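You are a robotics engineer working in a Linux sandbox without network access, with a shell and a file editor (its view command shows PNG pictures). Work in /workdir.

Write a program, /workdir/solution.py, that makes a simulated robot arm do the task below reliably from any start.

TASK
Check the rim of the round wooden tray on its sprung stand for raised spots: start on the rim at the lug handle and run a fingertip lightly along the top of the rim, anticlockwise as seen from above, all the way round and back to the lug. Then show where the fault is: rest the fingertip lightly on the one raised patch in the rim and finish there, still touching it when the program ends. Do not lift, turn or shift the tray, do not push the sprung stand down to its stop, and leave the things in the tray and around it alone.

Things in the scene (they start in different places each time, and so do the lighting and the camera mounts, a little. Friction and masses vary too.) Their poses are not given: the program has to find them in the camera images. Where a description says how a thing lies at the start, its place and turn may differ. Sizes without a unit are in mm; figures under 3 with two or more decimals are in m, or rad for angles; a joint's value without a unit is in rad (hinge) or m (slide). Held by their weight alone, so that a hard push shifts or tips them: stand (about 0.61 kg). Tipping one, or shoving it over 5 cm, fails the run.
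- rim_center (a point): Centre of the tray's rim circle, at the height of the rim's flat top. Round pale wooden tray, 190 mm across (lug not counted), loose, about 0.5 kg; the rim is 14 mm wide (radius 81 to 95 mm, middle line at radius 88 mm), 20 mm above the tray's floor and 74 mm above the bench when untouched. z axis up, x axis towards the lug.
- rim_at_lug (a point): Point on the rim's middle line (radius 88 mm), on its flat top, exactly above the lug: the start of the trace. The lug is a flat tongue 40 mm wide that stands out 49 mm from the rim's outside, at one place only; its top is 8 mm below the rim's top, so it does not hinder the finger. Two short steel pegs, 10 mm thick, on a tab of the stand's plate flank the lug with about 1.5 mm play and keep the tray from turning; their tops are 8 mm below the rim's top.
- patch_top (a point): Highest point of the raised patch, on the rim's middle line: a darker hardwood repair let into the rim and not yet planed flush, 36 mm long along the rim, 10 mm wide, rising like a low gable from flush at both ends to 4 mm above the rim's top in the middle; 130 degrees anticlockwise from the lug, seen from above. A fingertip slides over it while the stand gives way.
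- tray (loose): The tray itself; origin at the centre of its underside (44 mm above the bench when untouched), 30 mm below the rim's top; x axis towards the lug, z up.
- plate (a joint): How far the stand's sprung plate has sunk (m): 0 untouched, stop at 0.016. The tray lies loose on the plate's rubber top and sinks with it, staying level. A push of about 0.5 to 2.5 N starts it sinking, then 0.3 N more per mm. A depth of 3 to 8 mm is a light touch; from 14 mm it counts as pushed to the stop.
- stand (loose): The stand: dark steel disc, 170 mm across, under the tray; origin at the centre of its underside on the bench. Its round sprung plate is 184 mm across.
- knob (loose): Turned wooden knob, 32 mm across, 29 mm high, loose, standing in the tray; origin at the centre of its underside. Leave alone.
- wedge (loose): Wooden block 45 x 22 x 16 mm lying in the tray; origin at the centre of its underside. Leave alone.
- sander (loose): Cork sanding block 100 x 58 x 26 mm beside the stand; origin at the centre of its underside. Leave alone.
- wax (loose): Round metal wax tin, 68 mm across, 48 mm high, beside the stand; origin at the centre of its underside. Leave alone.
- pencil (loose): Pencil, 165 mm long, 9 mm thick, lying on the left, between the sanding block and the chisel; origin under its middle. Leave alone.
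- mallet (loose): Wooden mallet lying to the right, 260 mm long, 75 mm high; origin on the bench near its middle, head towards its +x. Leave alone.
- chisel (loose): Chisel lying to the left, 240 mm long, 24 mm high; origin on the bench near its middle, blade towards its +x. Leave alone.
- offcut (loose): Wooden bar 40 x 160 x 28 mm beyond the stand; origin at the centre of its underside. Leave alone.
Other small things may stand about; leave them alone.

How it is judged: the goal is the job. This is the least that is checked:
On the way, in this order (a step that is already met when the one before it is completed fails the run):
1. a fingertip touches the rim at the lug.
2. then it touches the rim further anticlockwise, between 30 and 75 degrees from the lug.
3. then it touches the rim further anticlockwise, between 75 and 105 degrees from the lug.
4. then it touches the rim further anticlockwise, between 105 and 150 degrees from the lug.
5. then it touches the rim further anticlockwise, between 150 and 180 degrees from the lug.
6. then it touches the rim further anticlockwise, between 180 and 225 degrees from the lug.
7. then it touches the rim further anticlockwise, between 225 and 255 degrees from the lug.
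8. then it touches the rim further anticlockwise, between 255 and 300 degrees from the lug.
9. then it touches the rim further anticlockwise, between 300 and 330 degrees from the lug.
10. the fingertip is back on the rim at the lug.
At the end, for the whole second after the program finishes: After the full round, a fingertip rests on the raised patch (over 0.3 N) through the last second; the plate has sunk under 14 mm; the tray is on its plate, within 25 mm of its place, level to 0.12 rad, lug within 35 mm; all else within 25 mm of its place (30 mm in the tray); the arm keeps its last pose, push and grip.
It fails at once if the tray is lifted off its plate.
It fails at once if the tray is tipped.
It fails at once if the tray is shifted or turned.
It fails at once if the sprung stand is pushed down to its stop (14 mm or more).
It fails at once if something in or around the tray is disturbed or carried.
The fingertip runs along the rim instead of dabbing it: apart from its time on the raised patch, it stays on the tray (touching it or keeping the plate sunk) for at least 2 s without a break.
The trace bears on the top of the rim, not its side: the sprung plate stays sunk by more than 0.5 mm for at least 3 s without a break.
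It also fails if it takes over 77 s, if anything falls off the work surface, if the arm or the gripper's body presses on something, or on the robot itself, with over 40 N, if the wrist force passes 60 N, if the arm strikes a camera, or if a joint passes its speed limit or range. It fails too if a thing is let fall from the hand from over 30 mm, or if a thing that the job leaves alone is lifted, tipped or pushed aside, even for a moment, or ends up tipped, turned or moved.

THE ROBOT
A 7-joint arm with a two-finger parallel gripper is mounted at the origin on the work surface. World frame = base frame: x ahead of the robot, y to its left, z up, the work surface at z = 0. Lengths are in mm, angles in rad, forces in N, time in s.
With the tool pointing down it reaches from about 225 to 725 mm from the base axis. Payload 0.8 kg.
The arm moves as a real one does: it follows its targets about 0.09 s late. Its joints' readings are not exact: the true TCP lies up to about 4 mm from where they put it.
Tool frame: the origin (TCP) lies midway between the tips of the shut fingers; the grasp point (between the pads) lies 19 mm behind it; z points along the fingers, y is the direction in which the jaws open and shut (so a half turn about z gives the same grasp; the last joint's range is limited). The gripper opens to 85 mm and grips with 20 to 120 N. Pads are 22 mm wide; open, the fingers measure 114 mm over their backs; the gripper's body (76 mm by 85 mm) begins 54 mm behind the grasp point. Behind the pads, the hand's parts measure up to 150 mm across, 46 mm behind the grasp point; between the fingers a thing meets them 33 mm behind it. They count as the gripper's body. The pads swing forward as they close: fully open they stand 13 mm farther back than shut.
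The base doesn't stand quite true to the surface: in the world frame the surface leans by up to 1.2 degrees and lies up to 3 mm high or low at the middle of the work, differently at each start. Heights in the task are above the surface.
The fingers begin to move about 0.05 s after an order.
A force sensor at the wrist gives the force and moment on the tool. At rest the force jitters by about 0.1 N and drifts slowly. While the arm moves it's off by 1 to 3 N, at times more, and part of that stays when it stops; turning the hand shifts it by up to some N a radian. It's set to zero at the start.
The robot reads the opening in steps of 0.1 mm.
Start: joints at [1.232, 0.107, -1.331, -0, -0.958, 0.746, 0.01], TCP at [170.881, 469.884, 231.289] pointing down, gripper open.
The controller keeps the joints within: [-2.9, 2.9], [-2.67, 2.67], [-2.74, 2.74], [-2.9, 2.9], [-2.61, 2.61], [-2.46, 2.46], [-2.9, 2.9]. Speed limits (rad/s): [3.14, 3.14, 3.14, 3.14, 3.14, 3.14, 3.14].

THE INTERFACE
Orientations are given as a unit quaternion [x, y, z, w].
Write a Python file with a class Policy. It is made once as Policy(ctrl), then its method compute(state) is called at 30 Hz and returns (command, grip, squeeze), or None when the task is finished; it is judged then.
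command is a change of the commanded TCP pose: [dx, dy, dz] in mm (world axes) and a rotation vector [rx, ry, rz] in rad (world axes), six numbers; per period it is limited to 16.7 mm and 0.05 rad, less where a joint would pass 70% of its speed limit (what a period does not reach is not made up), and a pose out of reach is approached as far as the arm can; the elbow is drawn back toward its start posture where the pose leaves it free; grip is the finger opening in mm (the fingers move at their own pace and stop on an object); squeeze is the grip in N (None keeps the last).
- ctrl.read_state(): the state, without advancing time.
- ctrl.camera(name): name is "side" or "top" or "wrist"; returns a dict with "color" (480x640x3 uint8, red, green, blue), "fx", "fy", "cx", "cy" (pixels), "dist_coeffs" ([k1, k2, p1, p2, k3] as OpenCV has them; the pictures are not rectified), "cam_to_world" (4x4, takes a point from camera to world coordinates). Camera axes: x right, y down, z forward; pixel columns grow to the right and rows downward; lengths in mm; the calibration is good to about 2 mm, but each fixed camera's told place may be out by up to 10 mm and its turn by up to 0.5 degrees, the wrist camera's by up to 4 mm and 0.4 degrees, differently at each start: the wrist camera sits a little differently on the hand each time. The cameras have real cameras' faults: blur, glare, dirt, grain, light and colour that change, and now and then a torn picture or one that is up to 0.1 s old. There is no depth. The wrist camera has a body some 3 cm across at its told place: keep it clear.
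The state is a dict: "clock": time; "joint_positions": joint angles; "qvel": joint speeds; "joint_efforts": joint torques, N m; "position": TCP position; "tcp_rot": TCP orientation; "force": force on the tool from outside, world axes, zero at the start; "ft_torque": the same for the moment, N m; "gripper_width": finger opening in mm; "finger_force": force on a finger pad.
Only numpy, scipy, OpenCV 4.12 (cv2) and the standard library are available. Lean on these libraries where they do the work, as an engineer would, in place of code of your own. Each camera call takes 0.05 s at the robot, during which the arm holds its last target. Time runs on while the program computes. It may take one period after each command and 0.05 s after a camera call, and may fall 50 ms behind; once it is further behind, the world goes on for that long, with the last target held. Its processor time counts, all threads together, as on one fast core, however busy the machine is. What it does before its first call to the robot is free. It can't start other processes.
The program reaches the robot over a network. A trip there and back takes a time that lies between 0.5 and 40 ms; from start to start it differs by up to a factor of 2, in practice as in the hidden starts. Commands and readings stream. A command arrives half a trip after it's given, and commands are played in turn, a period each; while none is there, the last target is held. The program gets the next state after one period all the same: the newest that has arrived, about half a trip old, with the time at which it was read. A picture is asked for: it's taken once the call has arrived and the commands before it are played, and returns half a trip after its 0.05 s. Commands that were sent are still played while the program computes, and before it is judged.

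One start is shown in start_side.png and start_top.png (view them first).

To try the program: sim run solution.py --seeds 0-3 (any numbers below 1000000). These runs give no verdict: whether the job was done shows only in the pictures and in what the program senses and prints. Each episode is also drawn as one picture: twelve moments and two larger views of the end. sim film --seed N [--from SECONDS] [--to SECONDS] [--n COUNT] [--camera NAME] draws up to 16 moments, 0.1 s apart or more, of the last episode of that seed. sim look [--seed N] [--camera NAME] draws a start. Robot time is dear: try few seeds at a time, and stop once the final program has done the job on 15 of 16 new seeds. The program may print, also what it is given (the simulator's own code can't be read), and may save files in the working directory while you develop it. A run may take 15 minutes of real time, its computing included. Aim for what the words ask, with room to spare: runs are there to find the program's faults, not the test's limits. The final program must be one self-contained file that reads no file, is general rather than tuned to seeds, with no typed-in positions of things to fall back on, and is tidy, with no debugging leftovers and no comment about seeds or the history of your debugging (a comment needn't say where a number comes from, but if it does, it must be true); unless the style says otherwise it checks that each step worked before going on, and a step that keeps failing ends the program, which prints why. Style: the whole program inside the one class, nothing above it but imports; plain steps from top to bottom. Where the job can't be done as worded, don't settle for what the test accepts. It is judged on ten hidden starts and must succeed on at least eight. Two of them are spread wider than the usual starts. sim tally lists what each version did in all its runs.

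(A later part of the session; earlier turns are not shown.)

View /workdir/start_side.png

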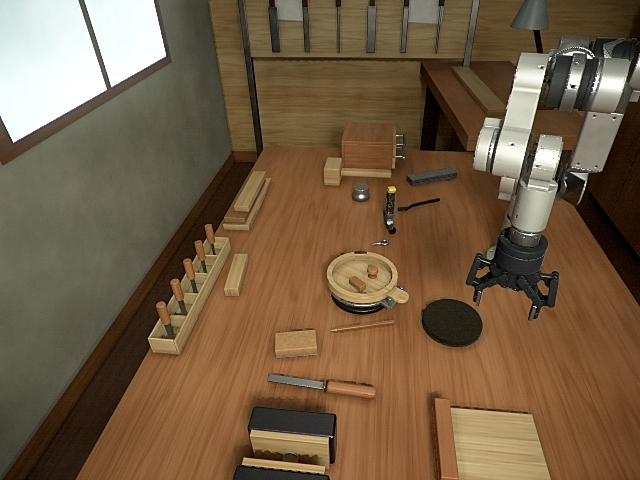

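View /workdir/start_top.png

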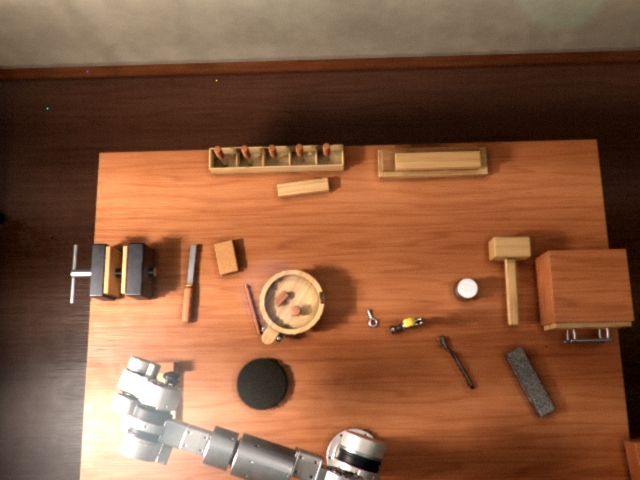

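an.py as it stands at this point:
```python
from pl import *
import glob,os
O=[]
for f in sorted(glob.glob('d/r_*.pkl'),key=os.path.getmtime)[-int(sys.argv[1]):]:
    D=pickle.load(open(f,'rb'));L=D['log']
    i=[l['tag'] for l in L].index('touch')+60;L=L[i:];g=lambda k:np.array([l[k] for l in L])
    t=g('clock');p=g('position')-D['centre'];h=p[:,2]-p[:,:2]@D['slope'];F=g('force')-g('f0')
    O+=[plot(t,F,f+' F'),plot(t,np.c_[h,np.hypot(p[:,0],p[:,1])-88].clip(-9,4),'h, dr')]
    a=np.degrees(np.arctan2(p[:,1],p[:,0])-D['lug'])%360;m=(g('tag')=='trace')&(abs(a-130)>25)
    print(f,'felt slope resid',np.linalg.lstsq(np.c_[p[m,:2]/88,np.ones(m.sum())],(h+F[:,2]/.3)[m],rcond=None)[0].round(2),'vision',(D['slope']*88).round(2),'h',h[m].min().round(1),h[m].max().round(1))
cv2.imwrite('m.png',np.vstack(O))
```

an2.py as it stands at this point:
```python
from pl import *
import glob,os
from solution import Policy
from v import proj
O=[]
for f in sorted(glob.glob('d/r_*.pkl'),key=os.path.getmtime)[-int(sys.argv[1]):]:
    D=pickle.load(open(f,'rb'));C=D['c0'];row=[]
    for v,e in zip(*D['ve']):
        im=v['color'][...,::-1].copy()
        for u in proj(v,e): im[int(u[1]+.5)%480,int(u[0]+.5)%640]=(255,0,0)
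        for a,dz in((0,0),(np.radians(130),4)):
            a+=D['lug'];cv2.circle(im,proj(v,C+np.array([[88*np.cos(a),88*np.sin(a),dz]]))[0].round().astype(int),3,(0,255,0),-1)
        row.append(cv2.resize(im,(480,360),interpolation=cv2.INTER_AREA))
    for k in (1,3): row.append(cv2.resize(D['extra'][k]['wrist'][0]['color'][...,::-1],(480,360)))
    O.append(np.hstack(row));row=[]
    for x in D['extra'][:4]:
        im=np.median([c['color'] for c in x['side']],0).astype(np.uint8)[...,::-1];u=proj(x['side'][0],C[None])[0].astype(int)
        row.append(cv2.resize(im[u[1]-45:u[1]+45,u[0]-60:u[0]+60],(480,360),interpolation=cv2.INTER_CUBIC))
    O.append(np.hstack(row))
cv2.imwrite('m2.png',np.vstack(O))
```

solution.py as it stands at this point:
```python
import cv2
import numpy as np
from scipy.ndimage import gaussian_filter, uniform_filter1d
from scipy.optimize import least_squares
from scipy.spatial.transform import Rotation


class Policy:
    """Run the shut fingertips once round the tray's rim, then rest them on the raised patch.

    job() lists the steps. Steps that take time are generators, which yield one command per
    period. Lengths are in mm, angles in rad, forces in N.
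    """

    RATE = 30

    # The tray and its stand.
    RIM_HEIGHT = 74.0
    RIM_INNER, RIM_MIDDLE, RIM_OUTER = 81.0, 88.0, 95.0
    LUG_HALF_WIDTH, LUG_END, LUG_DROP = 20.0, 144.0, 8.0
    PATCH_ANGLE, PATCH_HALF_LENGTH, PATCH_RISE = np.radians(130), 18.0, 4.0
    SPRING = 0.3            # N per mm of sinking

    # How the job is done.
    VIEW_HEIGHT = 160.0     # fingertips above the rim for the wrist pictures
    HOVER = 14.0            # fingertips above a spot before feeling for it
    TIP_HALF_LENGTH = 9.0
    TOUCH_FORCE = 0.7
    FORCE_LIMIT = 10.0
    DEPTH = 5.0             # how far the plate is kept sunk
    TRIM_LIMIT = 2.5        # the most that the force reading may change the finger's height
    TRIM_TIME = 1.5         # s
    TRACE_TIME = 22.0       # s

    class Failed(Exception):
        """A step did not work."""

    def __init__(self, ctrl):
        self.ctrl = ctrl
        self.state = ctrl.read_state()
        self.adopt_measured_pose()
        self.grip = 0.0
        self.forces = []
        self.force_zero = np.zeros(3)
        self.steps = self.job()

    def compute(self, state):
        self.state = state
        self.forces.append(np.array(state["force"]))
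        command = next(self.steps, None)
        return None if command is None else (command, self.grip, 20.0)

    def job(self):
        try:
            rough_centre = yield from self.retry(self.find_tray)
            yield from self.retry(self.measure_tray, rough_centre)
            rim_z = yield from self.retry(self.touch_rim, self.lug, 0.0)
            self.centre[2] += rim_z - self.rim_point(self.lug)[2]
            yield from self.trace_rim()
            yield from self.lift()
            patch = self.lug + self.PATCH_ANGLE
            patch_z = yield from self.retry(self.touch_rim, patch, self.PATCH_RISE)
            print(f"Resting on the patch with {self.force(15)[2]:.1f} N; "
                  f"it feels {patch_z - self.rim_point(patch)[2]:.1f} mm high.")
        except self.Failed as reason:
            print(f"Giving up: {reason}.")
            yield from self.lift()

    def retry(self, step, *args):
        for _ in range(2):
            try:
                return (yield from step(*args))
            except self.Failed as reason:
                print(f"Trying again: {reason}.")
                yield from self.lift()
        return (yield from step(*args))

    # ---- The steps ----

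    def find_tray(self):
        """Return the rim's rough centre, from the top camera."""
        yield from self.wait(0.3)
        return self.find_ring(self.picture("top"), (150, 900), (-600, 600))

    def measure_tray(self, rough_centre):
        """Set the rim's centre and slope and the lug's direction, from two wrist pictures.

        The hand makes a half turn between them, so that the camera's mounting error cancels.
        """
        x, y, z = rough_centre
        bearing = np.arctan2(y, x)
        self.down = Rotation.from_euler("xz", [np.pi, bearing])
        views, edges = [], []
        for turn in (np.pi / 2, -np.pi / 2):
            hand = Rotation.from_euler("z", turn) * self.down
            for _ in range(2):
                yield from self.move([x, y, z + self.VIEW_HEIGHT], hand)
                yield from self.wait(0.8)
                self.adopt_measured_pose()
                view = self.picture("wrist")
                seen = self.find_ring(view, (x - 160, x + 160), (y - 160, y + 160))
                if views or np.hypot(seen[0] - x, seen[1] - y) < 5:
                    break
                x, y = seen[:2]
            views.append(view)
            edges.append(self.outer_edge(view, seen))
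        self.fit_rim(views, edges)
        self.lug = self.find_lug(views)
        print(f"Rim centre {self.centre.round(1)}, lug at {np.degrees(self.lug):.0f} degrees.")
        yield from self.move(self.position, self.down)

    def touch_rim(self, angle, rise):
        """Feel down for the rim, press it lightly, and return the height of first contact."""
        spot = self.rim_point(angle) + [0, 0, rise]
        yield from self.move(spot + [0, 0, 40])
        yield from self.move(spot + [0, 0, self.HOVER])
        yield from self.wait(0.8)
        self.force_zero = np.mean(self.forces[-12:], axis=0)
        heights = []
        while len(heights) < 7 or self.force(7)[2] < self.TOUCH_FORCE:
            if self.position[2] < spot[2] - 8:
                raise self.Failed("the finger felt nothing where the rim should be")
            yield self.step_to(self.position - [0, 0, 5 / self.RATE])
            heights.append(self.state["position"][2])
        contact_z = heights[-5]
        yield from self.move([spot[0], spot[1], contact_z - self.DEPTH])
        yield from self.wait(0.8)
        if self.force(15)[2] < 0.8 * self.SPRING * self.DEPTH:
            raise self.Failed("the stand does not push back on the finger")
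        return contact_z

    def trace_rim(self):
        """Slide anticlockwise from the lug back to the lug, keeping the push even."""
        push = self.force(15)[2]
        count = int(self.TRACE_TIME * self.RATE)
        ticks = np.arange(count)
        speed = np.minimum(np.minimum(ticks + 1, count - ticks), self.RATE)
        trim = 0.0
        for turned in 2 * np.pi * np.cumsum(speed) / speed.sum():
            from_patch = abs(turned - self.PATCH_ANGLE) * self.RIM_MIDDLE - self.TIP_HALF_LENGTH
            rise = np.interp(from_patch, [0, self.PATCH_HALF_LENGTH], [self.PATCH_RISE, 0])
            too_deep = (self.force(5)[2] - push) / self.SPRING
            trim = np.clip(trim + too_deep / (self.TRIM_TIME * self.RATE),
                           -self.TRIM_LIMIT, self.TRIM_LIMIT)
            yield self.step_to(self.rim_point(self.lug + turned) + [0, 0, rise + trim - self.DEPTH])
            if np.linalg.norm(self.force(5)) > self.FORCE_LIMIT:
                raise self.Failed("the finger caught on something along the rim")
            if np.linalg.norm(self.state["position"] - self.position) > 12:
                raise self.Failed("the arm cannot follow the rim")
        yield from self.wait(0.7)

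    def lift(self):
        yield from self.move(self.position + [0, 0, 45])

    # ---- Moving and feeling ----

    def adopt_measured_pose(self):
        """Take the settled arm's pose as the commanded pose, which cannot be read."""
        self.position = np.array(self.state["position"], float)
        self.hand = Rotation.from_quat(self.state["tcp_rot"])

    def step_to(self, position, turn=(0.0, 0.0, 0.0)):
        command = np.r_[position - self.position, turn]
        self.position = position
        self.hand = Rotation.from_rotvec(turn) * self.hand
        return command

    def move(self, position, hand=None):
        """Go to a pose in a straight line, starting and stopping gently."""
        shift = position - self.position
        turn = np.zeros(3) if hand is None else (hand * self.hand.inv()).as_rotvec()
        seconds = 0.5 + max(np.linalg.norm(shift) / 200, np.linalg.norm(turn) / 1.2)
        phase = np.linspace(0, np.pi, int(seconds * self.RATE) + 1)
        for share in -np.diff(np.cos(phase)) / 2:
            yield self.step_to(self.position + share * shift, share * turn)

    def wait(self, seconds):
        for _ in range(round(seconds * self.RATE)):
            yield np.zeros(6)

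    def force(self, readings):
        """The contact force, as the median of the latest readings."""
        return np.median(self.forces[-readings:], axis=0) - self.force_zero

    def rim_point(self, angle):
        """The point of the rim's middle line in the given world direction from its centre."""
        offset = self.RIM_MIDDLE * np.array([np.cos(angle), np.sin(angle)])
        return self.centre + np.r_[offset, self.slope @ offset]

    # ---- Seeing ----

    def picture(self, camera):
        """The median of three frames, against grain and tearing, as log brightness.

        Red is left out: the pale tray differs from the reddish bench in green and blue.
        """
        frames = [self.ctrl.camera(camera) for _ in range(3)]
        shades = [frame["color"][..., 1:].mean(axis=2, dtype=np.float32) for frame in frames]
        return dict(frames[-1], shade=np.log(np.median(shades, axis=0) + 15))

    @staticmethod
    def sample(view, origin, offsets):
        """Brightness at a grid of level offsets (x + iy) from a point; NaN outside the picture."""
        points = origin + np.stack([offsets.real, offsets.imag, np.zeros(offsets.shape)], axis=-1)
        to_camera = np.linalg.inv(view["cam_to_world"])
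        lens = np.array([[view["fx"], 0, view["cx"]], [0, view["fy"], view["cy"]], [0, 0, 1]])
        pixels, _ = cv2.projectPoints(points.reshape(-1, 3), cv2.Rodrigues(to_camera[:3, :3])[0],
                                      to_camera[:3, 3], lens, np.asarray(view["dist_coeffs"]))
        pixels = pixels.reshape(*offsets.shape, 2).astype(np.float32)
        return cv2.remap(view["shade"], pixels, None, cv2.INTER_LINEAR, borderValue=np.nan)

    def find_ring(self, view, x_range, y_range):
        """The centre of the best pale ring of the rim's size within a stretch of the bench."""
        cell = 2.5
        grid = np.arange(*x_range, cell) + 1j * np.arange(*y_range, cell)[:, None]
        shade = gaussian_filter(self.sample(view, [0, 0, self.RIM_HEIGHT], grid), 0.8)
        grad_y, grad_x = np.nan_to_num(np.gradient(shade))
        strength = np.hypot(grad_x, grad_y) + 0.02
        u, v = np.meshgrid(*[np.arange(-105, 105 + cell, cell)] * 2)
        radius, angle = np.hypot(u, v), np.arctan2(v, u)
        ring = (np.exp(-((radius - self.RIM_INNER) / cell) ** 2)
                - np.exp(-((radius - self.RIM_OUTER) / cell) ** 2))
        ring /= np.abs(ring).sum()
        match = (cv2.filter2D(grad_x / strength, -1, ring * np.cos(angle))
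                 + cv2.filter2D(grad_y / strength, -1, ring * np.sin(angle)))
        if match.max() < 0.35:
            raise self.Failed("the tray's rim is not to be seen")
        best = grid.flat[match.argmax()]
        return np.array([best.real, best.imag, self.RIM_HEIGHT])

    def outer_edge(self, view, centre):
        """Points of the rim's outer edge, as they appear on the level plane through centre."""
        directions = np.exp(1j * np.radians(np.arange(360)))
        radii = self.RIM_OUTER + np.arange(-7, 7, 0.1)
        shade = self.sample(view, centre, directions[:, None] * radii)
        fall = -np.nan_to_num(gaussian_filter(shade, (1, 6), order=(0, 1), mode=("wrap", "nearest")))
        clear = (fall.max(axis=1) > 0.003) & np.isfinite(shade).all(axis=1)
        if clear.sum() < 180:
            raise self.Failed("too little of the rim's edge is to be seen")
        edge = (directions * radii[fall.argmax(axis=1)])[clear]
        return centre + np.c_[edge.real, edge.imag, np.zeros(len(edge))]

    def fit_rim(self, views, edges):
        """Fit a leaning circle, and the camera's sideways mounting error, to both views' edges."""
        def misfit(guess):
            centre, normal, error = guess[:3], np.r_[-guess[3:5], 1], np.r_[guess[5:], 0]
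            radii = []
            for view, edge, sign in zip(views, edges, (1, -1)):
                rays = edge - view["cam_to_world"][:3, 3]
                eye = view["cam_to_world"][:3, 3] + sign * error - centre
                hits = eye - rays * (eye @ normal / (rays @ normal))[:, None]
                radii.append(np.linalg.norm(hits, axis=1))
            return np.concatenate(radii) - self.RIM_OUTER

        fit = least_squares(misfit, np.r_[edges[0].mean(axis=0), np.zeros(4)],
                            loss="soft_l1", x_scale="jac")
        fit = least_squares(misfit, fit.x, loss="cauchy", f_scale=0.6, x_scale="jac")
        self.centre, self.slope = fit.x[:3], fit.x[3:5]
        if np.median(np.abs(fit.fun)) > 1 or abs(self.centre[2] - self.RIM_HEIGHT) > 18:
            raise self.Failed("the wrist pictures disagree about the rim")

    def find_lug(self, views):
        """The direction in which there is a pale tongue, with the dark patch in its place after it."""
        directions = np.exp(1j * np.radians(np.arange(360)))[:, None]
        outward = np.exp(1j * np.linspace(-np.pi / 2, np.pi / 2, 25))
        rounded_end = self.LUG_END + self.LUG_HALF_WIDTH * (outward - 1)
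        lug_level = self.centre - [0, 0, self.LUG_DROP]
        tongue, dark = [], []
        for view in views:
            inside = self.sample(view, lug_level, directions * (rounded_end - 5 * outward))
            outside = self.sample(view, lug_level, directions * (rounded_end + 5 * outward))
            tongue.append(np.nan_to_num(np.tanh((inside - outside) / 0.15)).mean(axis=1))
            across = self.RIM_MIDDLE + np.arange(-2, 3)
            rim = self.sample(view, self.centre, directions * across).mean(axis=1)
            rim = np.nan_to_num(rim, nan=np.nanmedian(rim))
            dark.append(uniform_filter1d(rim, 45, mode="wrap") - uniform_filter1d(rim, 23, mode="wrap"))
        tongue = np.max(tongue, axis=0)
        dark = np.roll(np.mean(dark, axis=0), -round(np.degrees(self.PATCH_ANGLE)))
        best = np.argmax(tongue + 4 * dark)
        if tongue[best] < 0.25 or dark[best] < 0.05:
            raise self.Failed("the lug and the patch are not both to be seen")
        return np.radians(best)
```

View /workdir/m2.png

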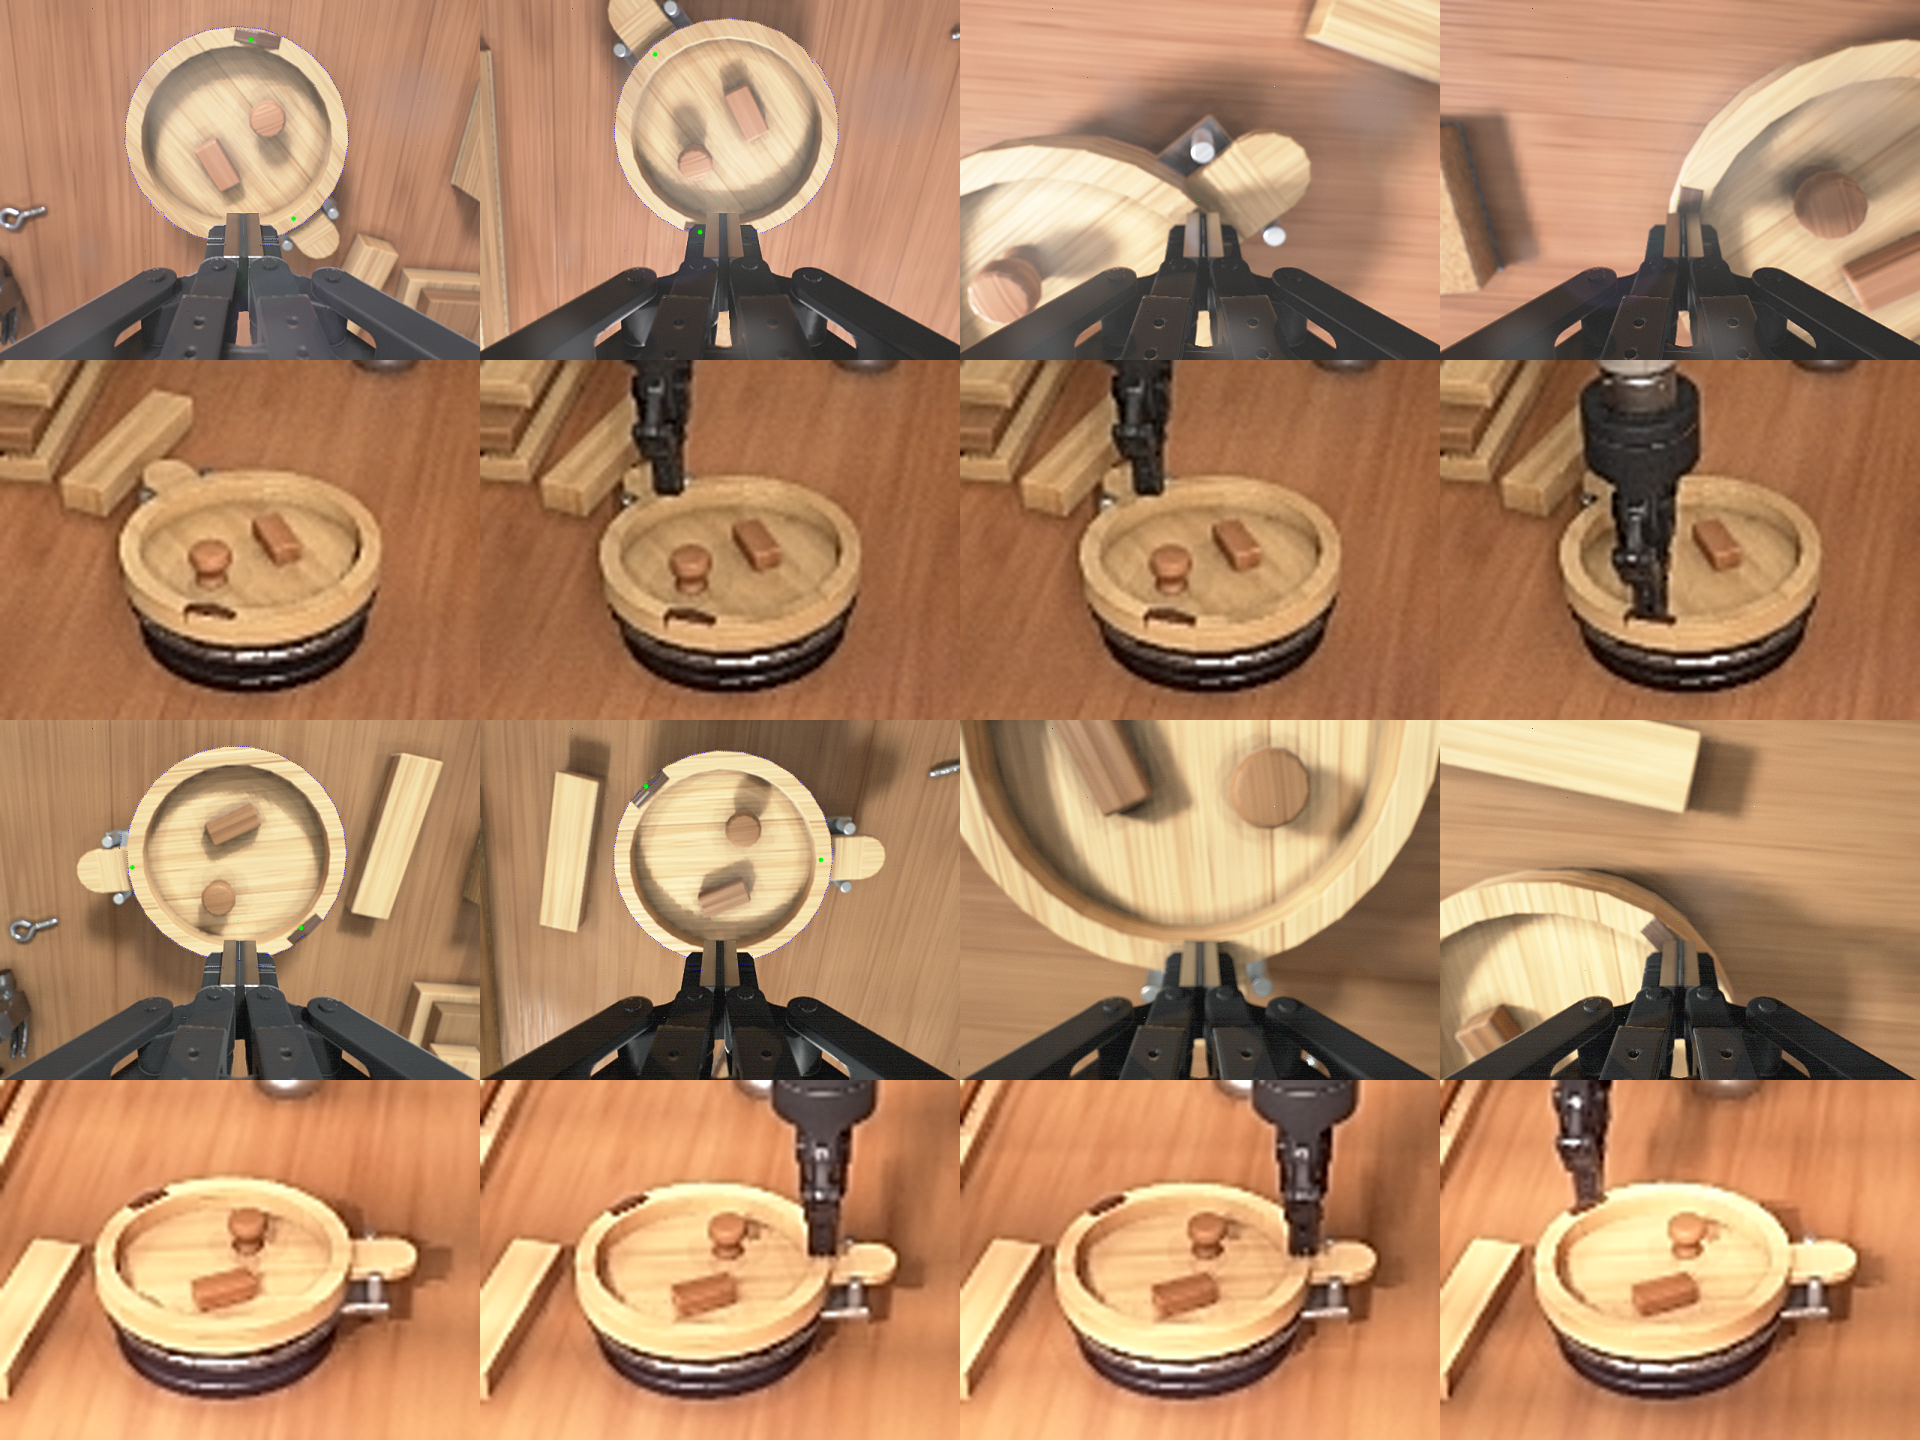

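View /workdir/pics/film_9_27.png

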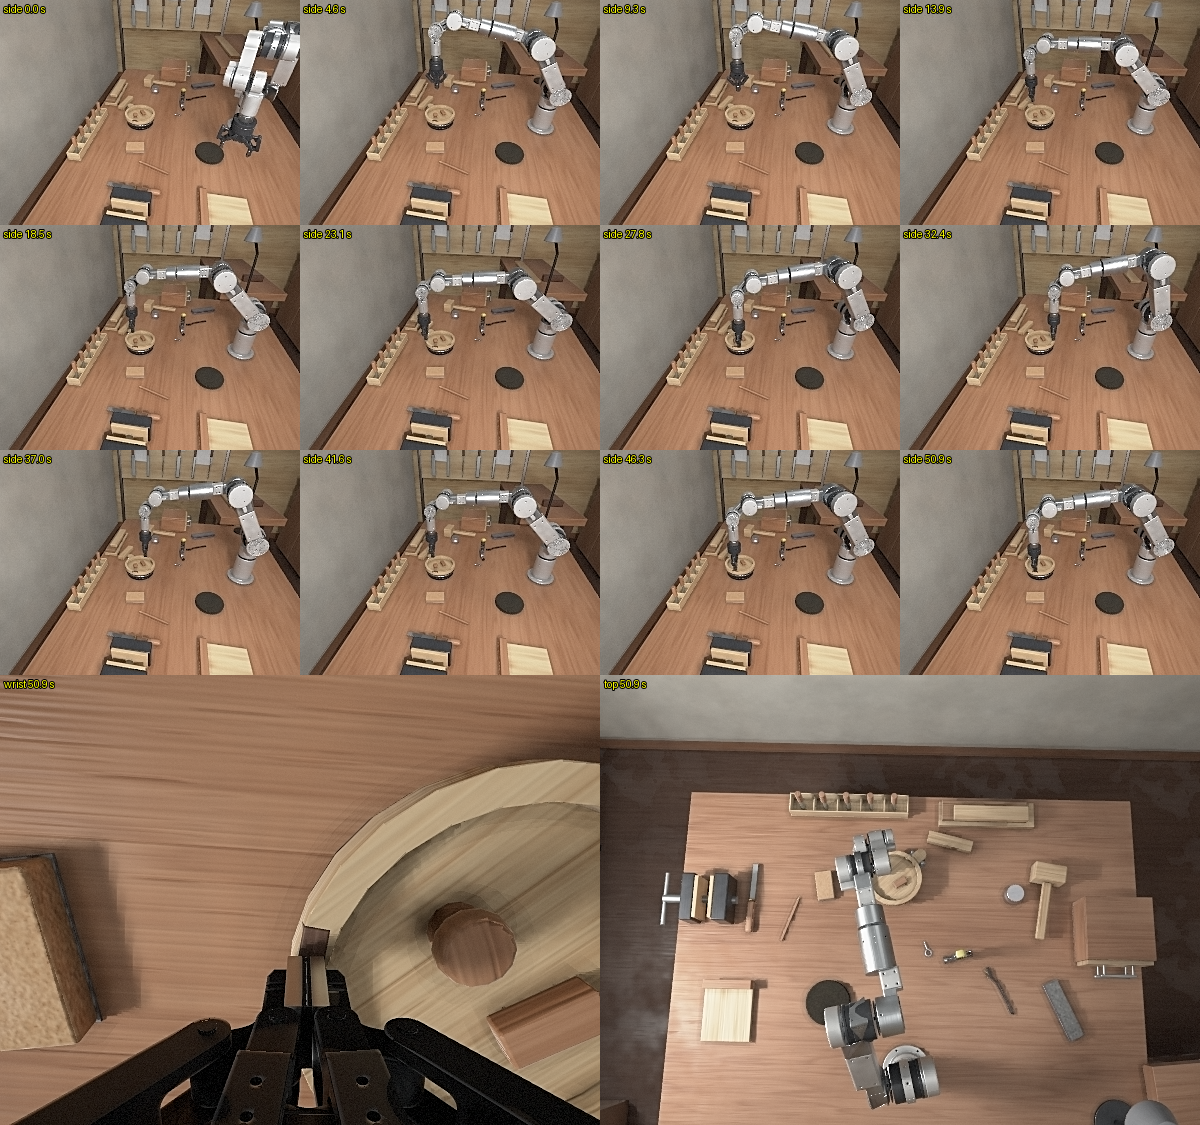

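```bash
cd /workdir; python3 - <<'E'
s=open('solution.py').read()
def r(a,b):
    global s
    assert s.count(a)==1,a
    s=s.replace(a,b)
r("VIEW_HEIGHT = 160.0","VIEW_HEIGHT = 185.0")
r("HOVER = 14.0","HOVER = 16.0")
r("        self.grip = 0.0\n","        self.grip = 85.0\n        self.view_turn = 0.0\n")
r(s[s.index("            yield from self.retry(self.measure_tray"):s.index("        except self.Failed as reason:\n            print(f\"Giving")],
'''            yield from self.retry(self.measure_tray, rough_centre)
            yield from self.retry(self.shut_fingers)
            yield from self.retry(self.touch_at_lug)
            yield from self.trace_rim()
            yield from self.lift()
            yield from self.retry(self.rest_on_patch)
''')
r('''mounting error cancels.
''','''mounting error cancels.
        Each new try looks from other sides.
''')
r('''        views, edges = [], []
        for turn in (np.pi / 2, -np.pi / 2):
''','''        turns = (self.view_turn + np.pi / 2, self.view_turn - np.pi / 2)
        self.view_turn -= 0.4
        views, edges = [], []
        for turn in turns:
''')
r('''        yield from self.move(self.position, self.down)
''','''
    def shut_fingers(self):
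        self.grip = 0.0
        yield from self.move(self.position, self.down)
        if self.state["gripper_width"] > 2:
            raise self.Failed("the fingers have not shut")

    def touch_at_lug(self):
        """Press the rim at the lug, and correct the rim's height by what is felt there."""
        contact_z = yield from self.press(self.rim_point(self.lug))
        self.centre[2] += contact_z - self.rim_point(self.lug)[2]
''')
t=s[s.index("    def touch_rim"):s.index("    def trace_rim")]
r(t,"")
t=t.replace("touch_rim(self, angle, rise)","press(self, spot)").replace("        spot = self.rim_point(angle) + [0, 0, rise]\n","").replace("Feel down for the rim,","Feel down for a spot on the rim,")
lift='''    def lift(self):
        yield from self.move(self.position + [0, 0, 45])

'''
r(lift,'''    def rest_on_patch(self):
        """Press the patch, and check that it stands higher than the rim beside it."""
        spot = self.rim_point(self.lug + self.PATCH_ANGLE) + [0, 0, self.trim_at_patch]
        contact_z = yield from self.press(spot + [0, 0, self.PATCH_RISE])
        rise = contact_z - spot[2]
        if rise < self.PATCH_RISE / 4:
            raise self.Failed("the spot under the finger does not feel raised")
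        print(f"Resting on the patch with {self.force(15)[2]:.1f} N; it feels {rise:.1f} mm high.")

''')
r("    def wait(self, seconds)",t+lift+"    def wait(self, seconds)")
r('''            yield self.step_to(self.rim_point(self.lug + turned)''','''            if turned < self.PATCH_ANGLE and rise == 0:
                self.trim_at_patch = trim
            yield self.step_to(self.rim_point(self.lug + turned)''')
r('''            if np.linalg.norm(self.state["position"] - self.position) > 12''','''            if np.linalg.norm(self.force(20)) < self.TOUCH_FORCE:
                raise self.Failed("the finger has lost the rim")
            if np.linalg.norm(self.state["position"] - self.position) > 12''')
open('solution.py','w').write(s)
s=open('wrap.txt').read()
r("touch_rim(s,a,r)","press(s,a)");r("touch_rim(a,r)","press(a)");r("s.rim_point(a)[2]-r","a[2]")
open('wrap.txt','w').write(s)
E
cat solution.py wrap.txt > dev.py; sim run dev.py --seeds 20-25 | grep -v drawn; python3 an.py 6; python3 an2.py 6
python3 -c "
import cv2,numpy as np
m=cv2.imread('m2.png');cv2.imwrite('m2.png',np.vstack([m[i*720:i*720+360] for i in range(6)]))"
```

View /workdir/m.png

View /workdir/m2.png

```text
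seed 20: ran (52.61 s, 0.13 s of it while the program computed)
  peaks (forces smoothed over 0.04 s; joint_speed as a share of its limit): {'wrist_N': 5.89, 'joint_speed': 0.48}
  printed:
    slope*88 [ 0.77 -1.53]
    Rim centre [ 481.  -111.6   72.4], lug at 345 degrees.
    touch err 2.24 F [-0.75  0.45  3.81] zero [ 4.95 -2.58  0.26]
    end F [-0.67 -2.56  3.79]
    touch err 0.09 F [-0.89 -0.16  3.86] zero [ 5.12 -2.53  0.15]
    Resting on the patch with 3.9 N; it feels 4.1 mm high.
    id 217552
seed 21: ran (51.73 s, 0.1 s of it while the program computed)
  peaks (forces smoothed over 0.04 s; joint_speed as a share of its limit): {'wrist_N': 5.27, 'joint_speed': 0.48}
  printed:
    slope*88 [-2.13 -1.07]
    Rim centre [591.3 144.8  69.9], lug at 233 degrees.
    touch err 2.94 F [-1.22 -0.63  3.84] zero [ 0.11 -0.74  0.17]
    end F [-1.69  1.18  3.76]
    touch err 0.25 F [-1.43 -0.18  4.06] zero [ 0.17 -1.19  0.05]
    Resting on the patch with 4.1 N; it feels 4.3 mm high.
    id 270914
seed 22: ran (52.16 s, 0.13 s of it while the program computed)
  peaks (forces smoothed over 0.04 s; joint_speed as a share of its limit): {'wrist_N': 4.81, 'joint_speed': 0.48}
  printed:
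    slope*88 [-1.08 -0.52]
    Rim centre [649.7 -52.1  66.2], lug at 59 degrees.
    touch err 5.33 F [-0.51  0.15  3.17] zero [-0.37  1.65  0.24]
    end F [ 2.81 -1.01  3.18]
    touch err 0.07 F [-0.71  0.16  3.27] zero [-0.43  1.8   0.18]
    Resting on the patch with 3.3 N; it feels 4.1 mm high.
    id 223241
seed 23: ran (52.53 s, 0.13 s of it while the program computed)
  peaks (forces smoothed over 0.04 s; joint_speed as a share of its limit): {'wrist_N': 4.89, 'joint_speed': 0.48}
  printed:
    slope*88 [ 0.06 -0.99]
    Rim centre [509.3  17.7  75.4], lug at 242 degrees.
    touch err -0.26 F [-0.88  0.04  3.57] zero [-1.53 -4.64 -0.11]
    end F [-2.93  0.91  3.6 ]
    touch err 0.4 F [-0.91 -0.1   3.43] zero [-1.98 -4.58 -0.06]
    Resting on the patch with 3.4 N; it feels 4.4 mm high.
    id 216108
seed 24: ran (51.97 s)
  peaks (forces smoothed over 0.04 s; joint_speed as a share of its limit): {'wrist_N': 3.82, 'joint_speed': 0.48}
  printed:
    slope*88 [0.69 1.33]
    Rim centre [575.2 -87.3  67.4], lug at 14 degrees.
    touch err 5.09 F [-0.99  0.21  2.62] zero [1.74 1.81 0.25]
    end F [ 0.45 -2.09  2.57]
    touch err -0.28 F [-0.49  0.44  2.71] zero [1.43 1.57 0.09]
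    Resting on the patch with 2.7 N; it feels 3.7 mm high.
    id 204302
seed 25: ran (52.53 s)
  peaks (forces smoothed over 0.04 s; joint_speed as a share of its limit): {'wrist_N': 4.04, 'joint_speed': 0.48}
  printed:
    slope*88 [-2.21 -0.45]
    Rim centre [ 608.9 -184.7   70.6], lug at 297 degrees.
    touch err 3.78 F [-1.12  0.13  3.06] zero [-0.14  0.84  0.29]
    end F [-1.72 -1.05  2.94]
    touch err 0.83 F [-1.06  0.21  2.52] zero [-0.17  0.86  0.44]
    Resting on the patch with 2.5 N; it feels 4.8 mm high.
    id 241142
6 run
d/r_223241.pkl felt slope resid [ 0.46 -0.02  5.37] vision [-1.08 -0.52] h -6.2 -4.1
d/r_216108.pkl felt slope resid [ 0.48 -0.08  7.15] vision [ 0.06 -0.99] h -6.2 -4.4
d/r_217552.pkl felt slope resid [0.33 0.62 7.15] vision [ 0.77 -1.53] h -6.4 -4.6
d/r_270914.pkl felt slope resid [0.59 0.14 7.8 ] vision [-2.13 -1.07] h -6.2 -4.5
d/r_204302.pkl felt slope resid [0.34 0.11 3.17] vision [0.69 1.33] h -6.4 -4.6
d/r_241142.pkl felt slope resid [ 0.54 -0.03  3.51] vision [-2.21 -0.45] h -7.4 -5.2
```

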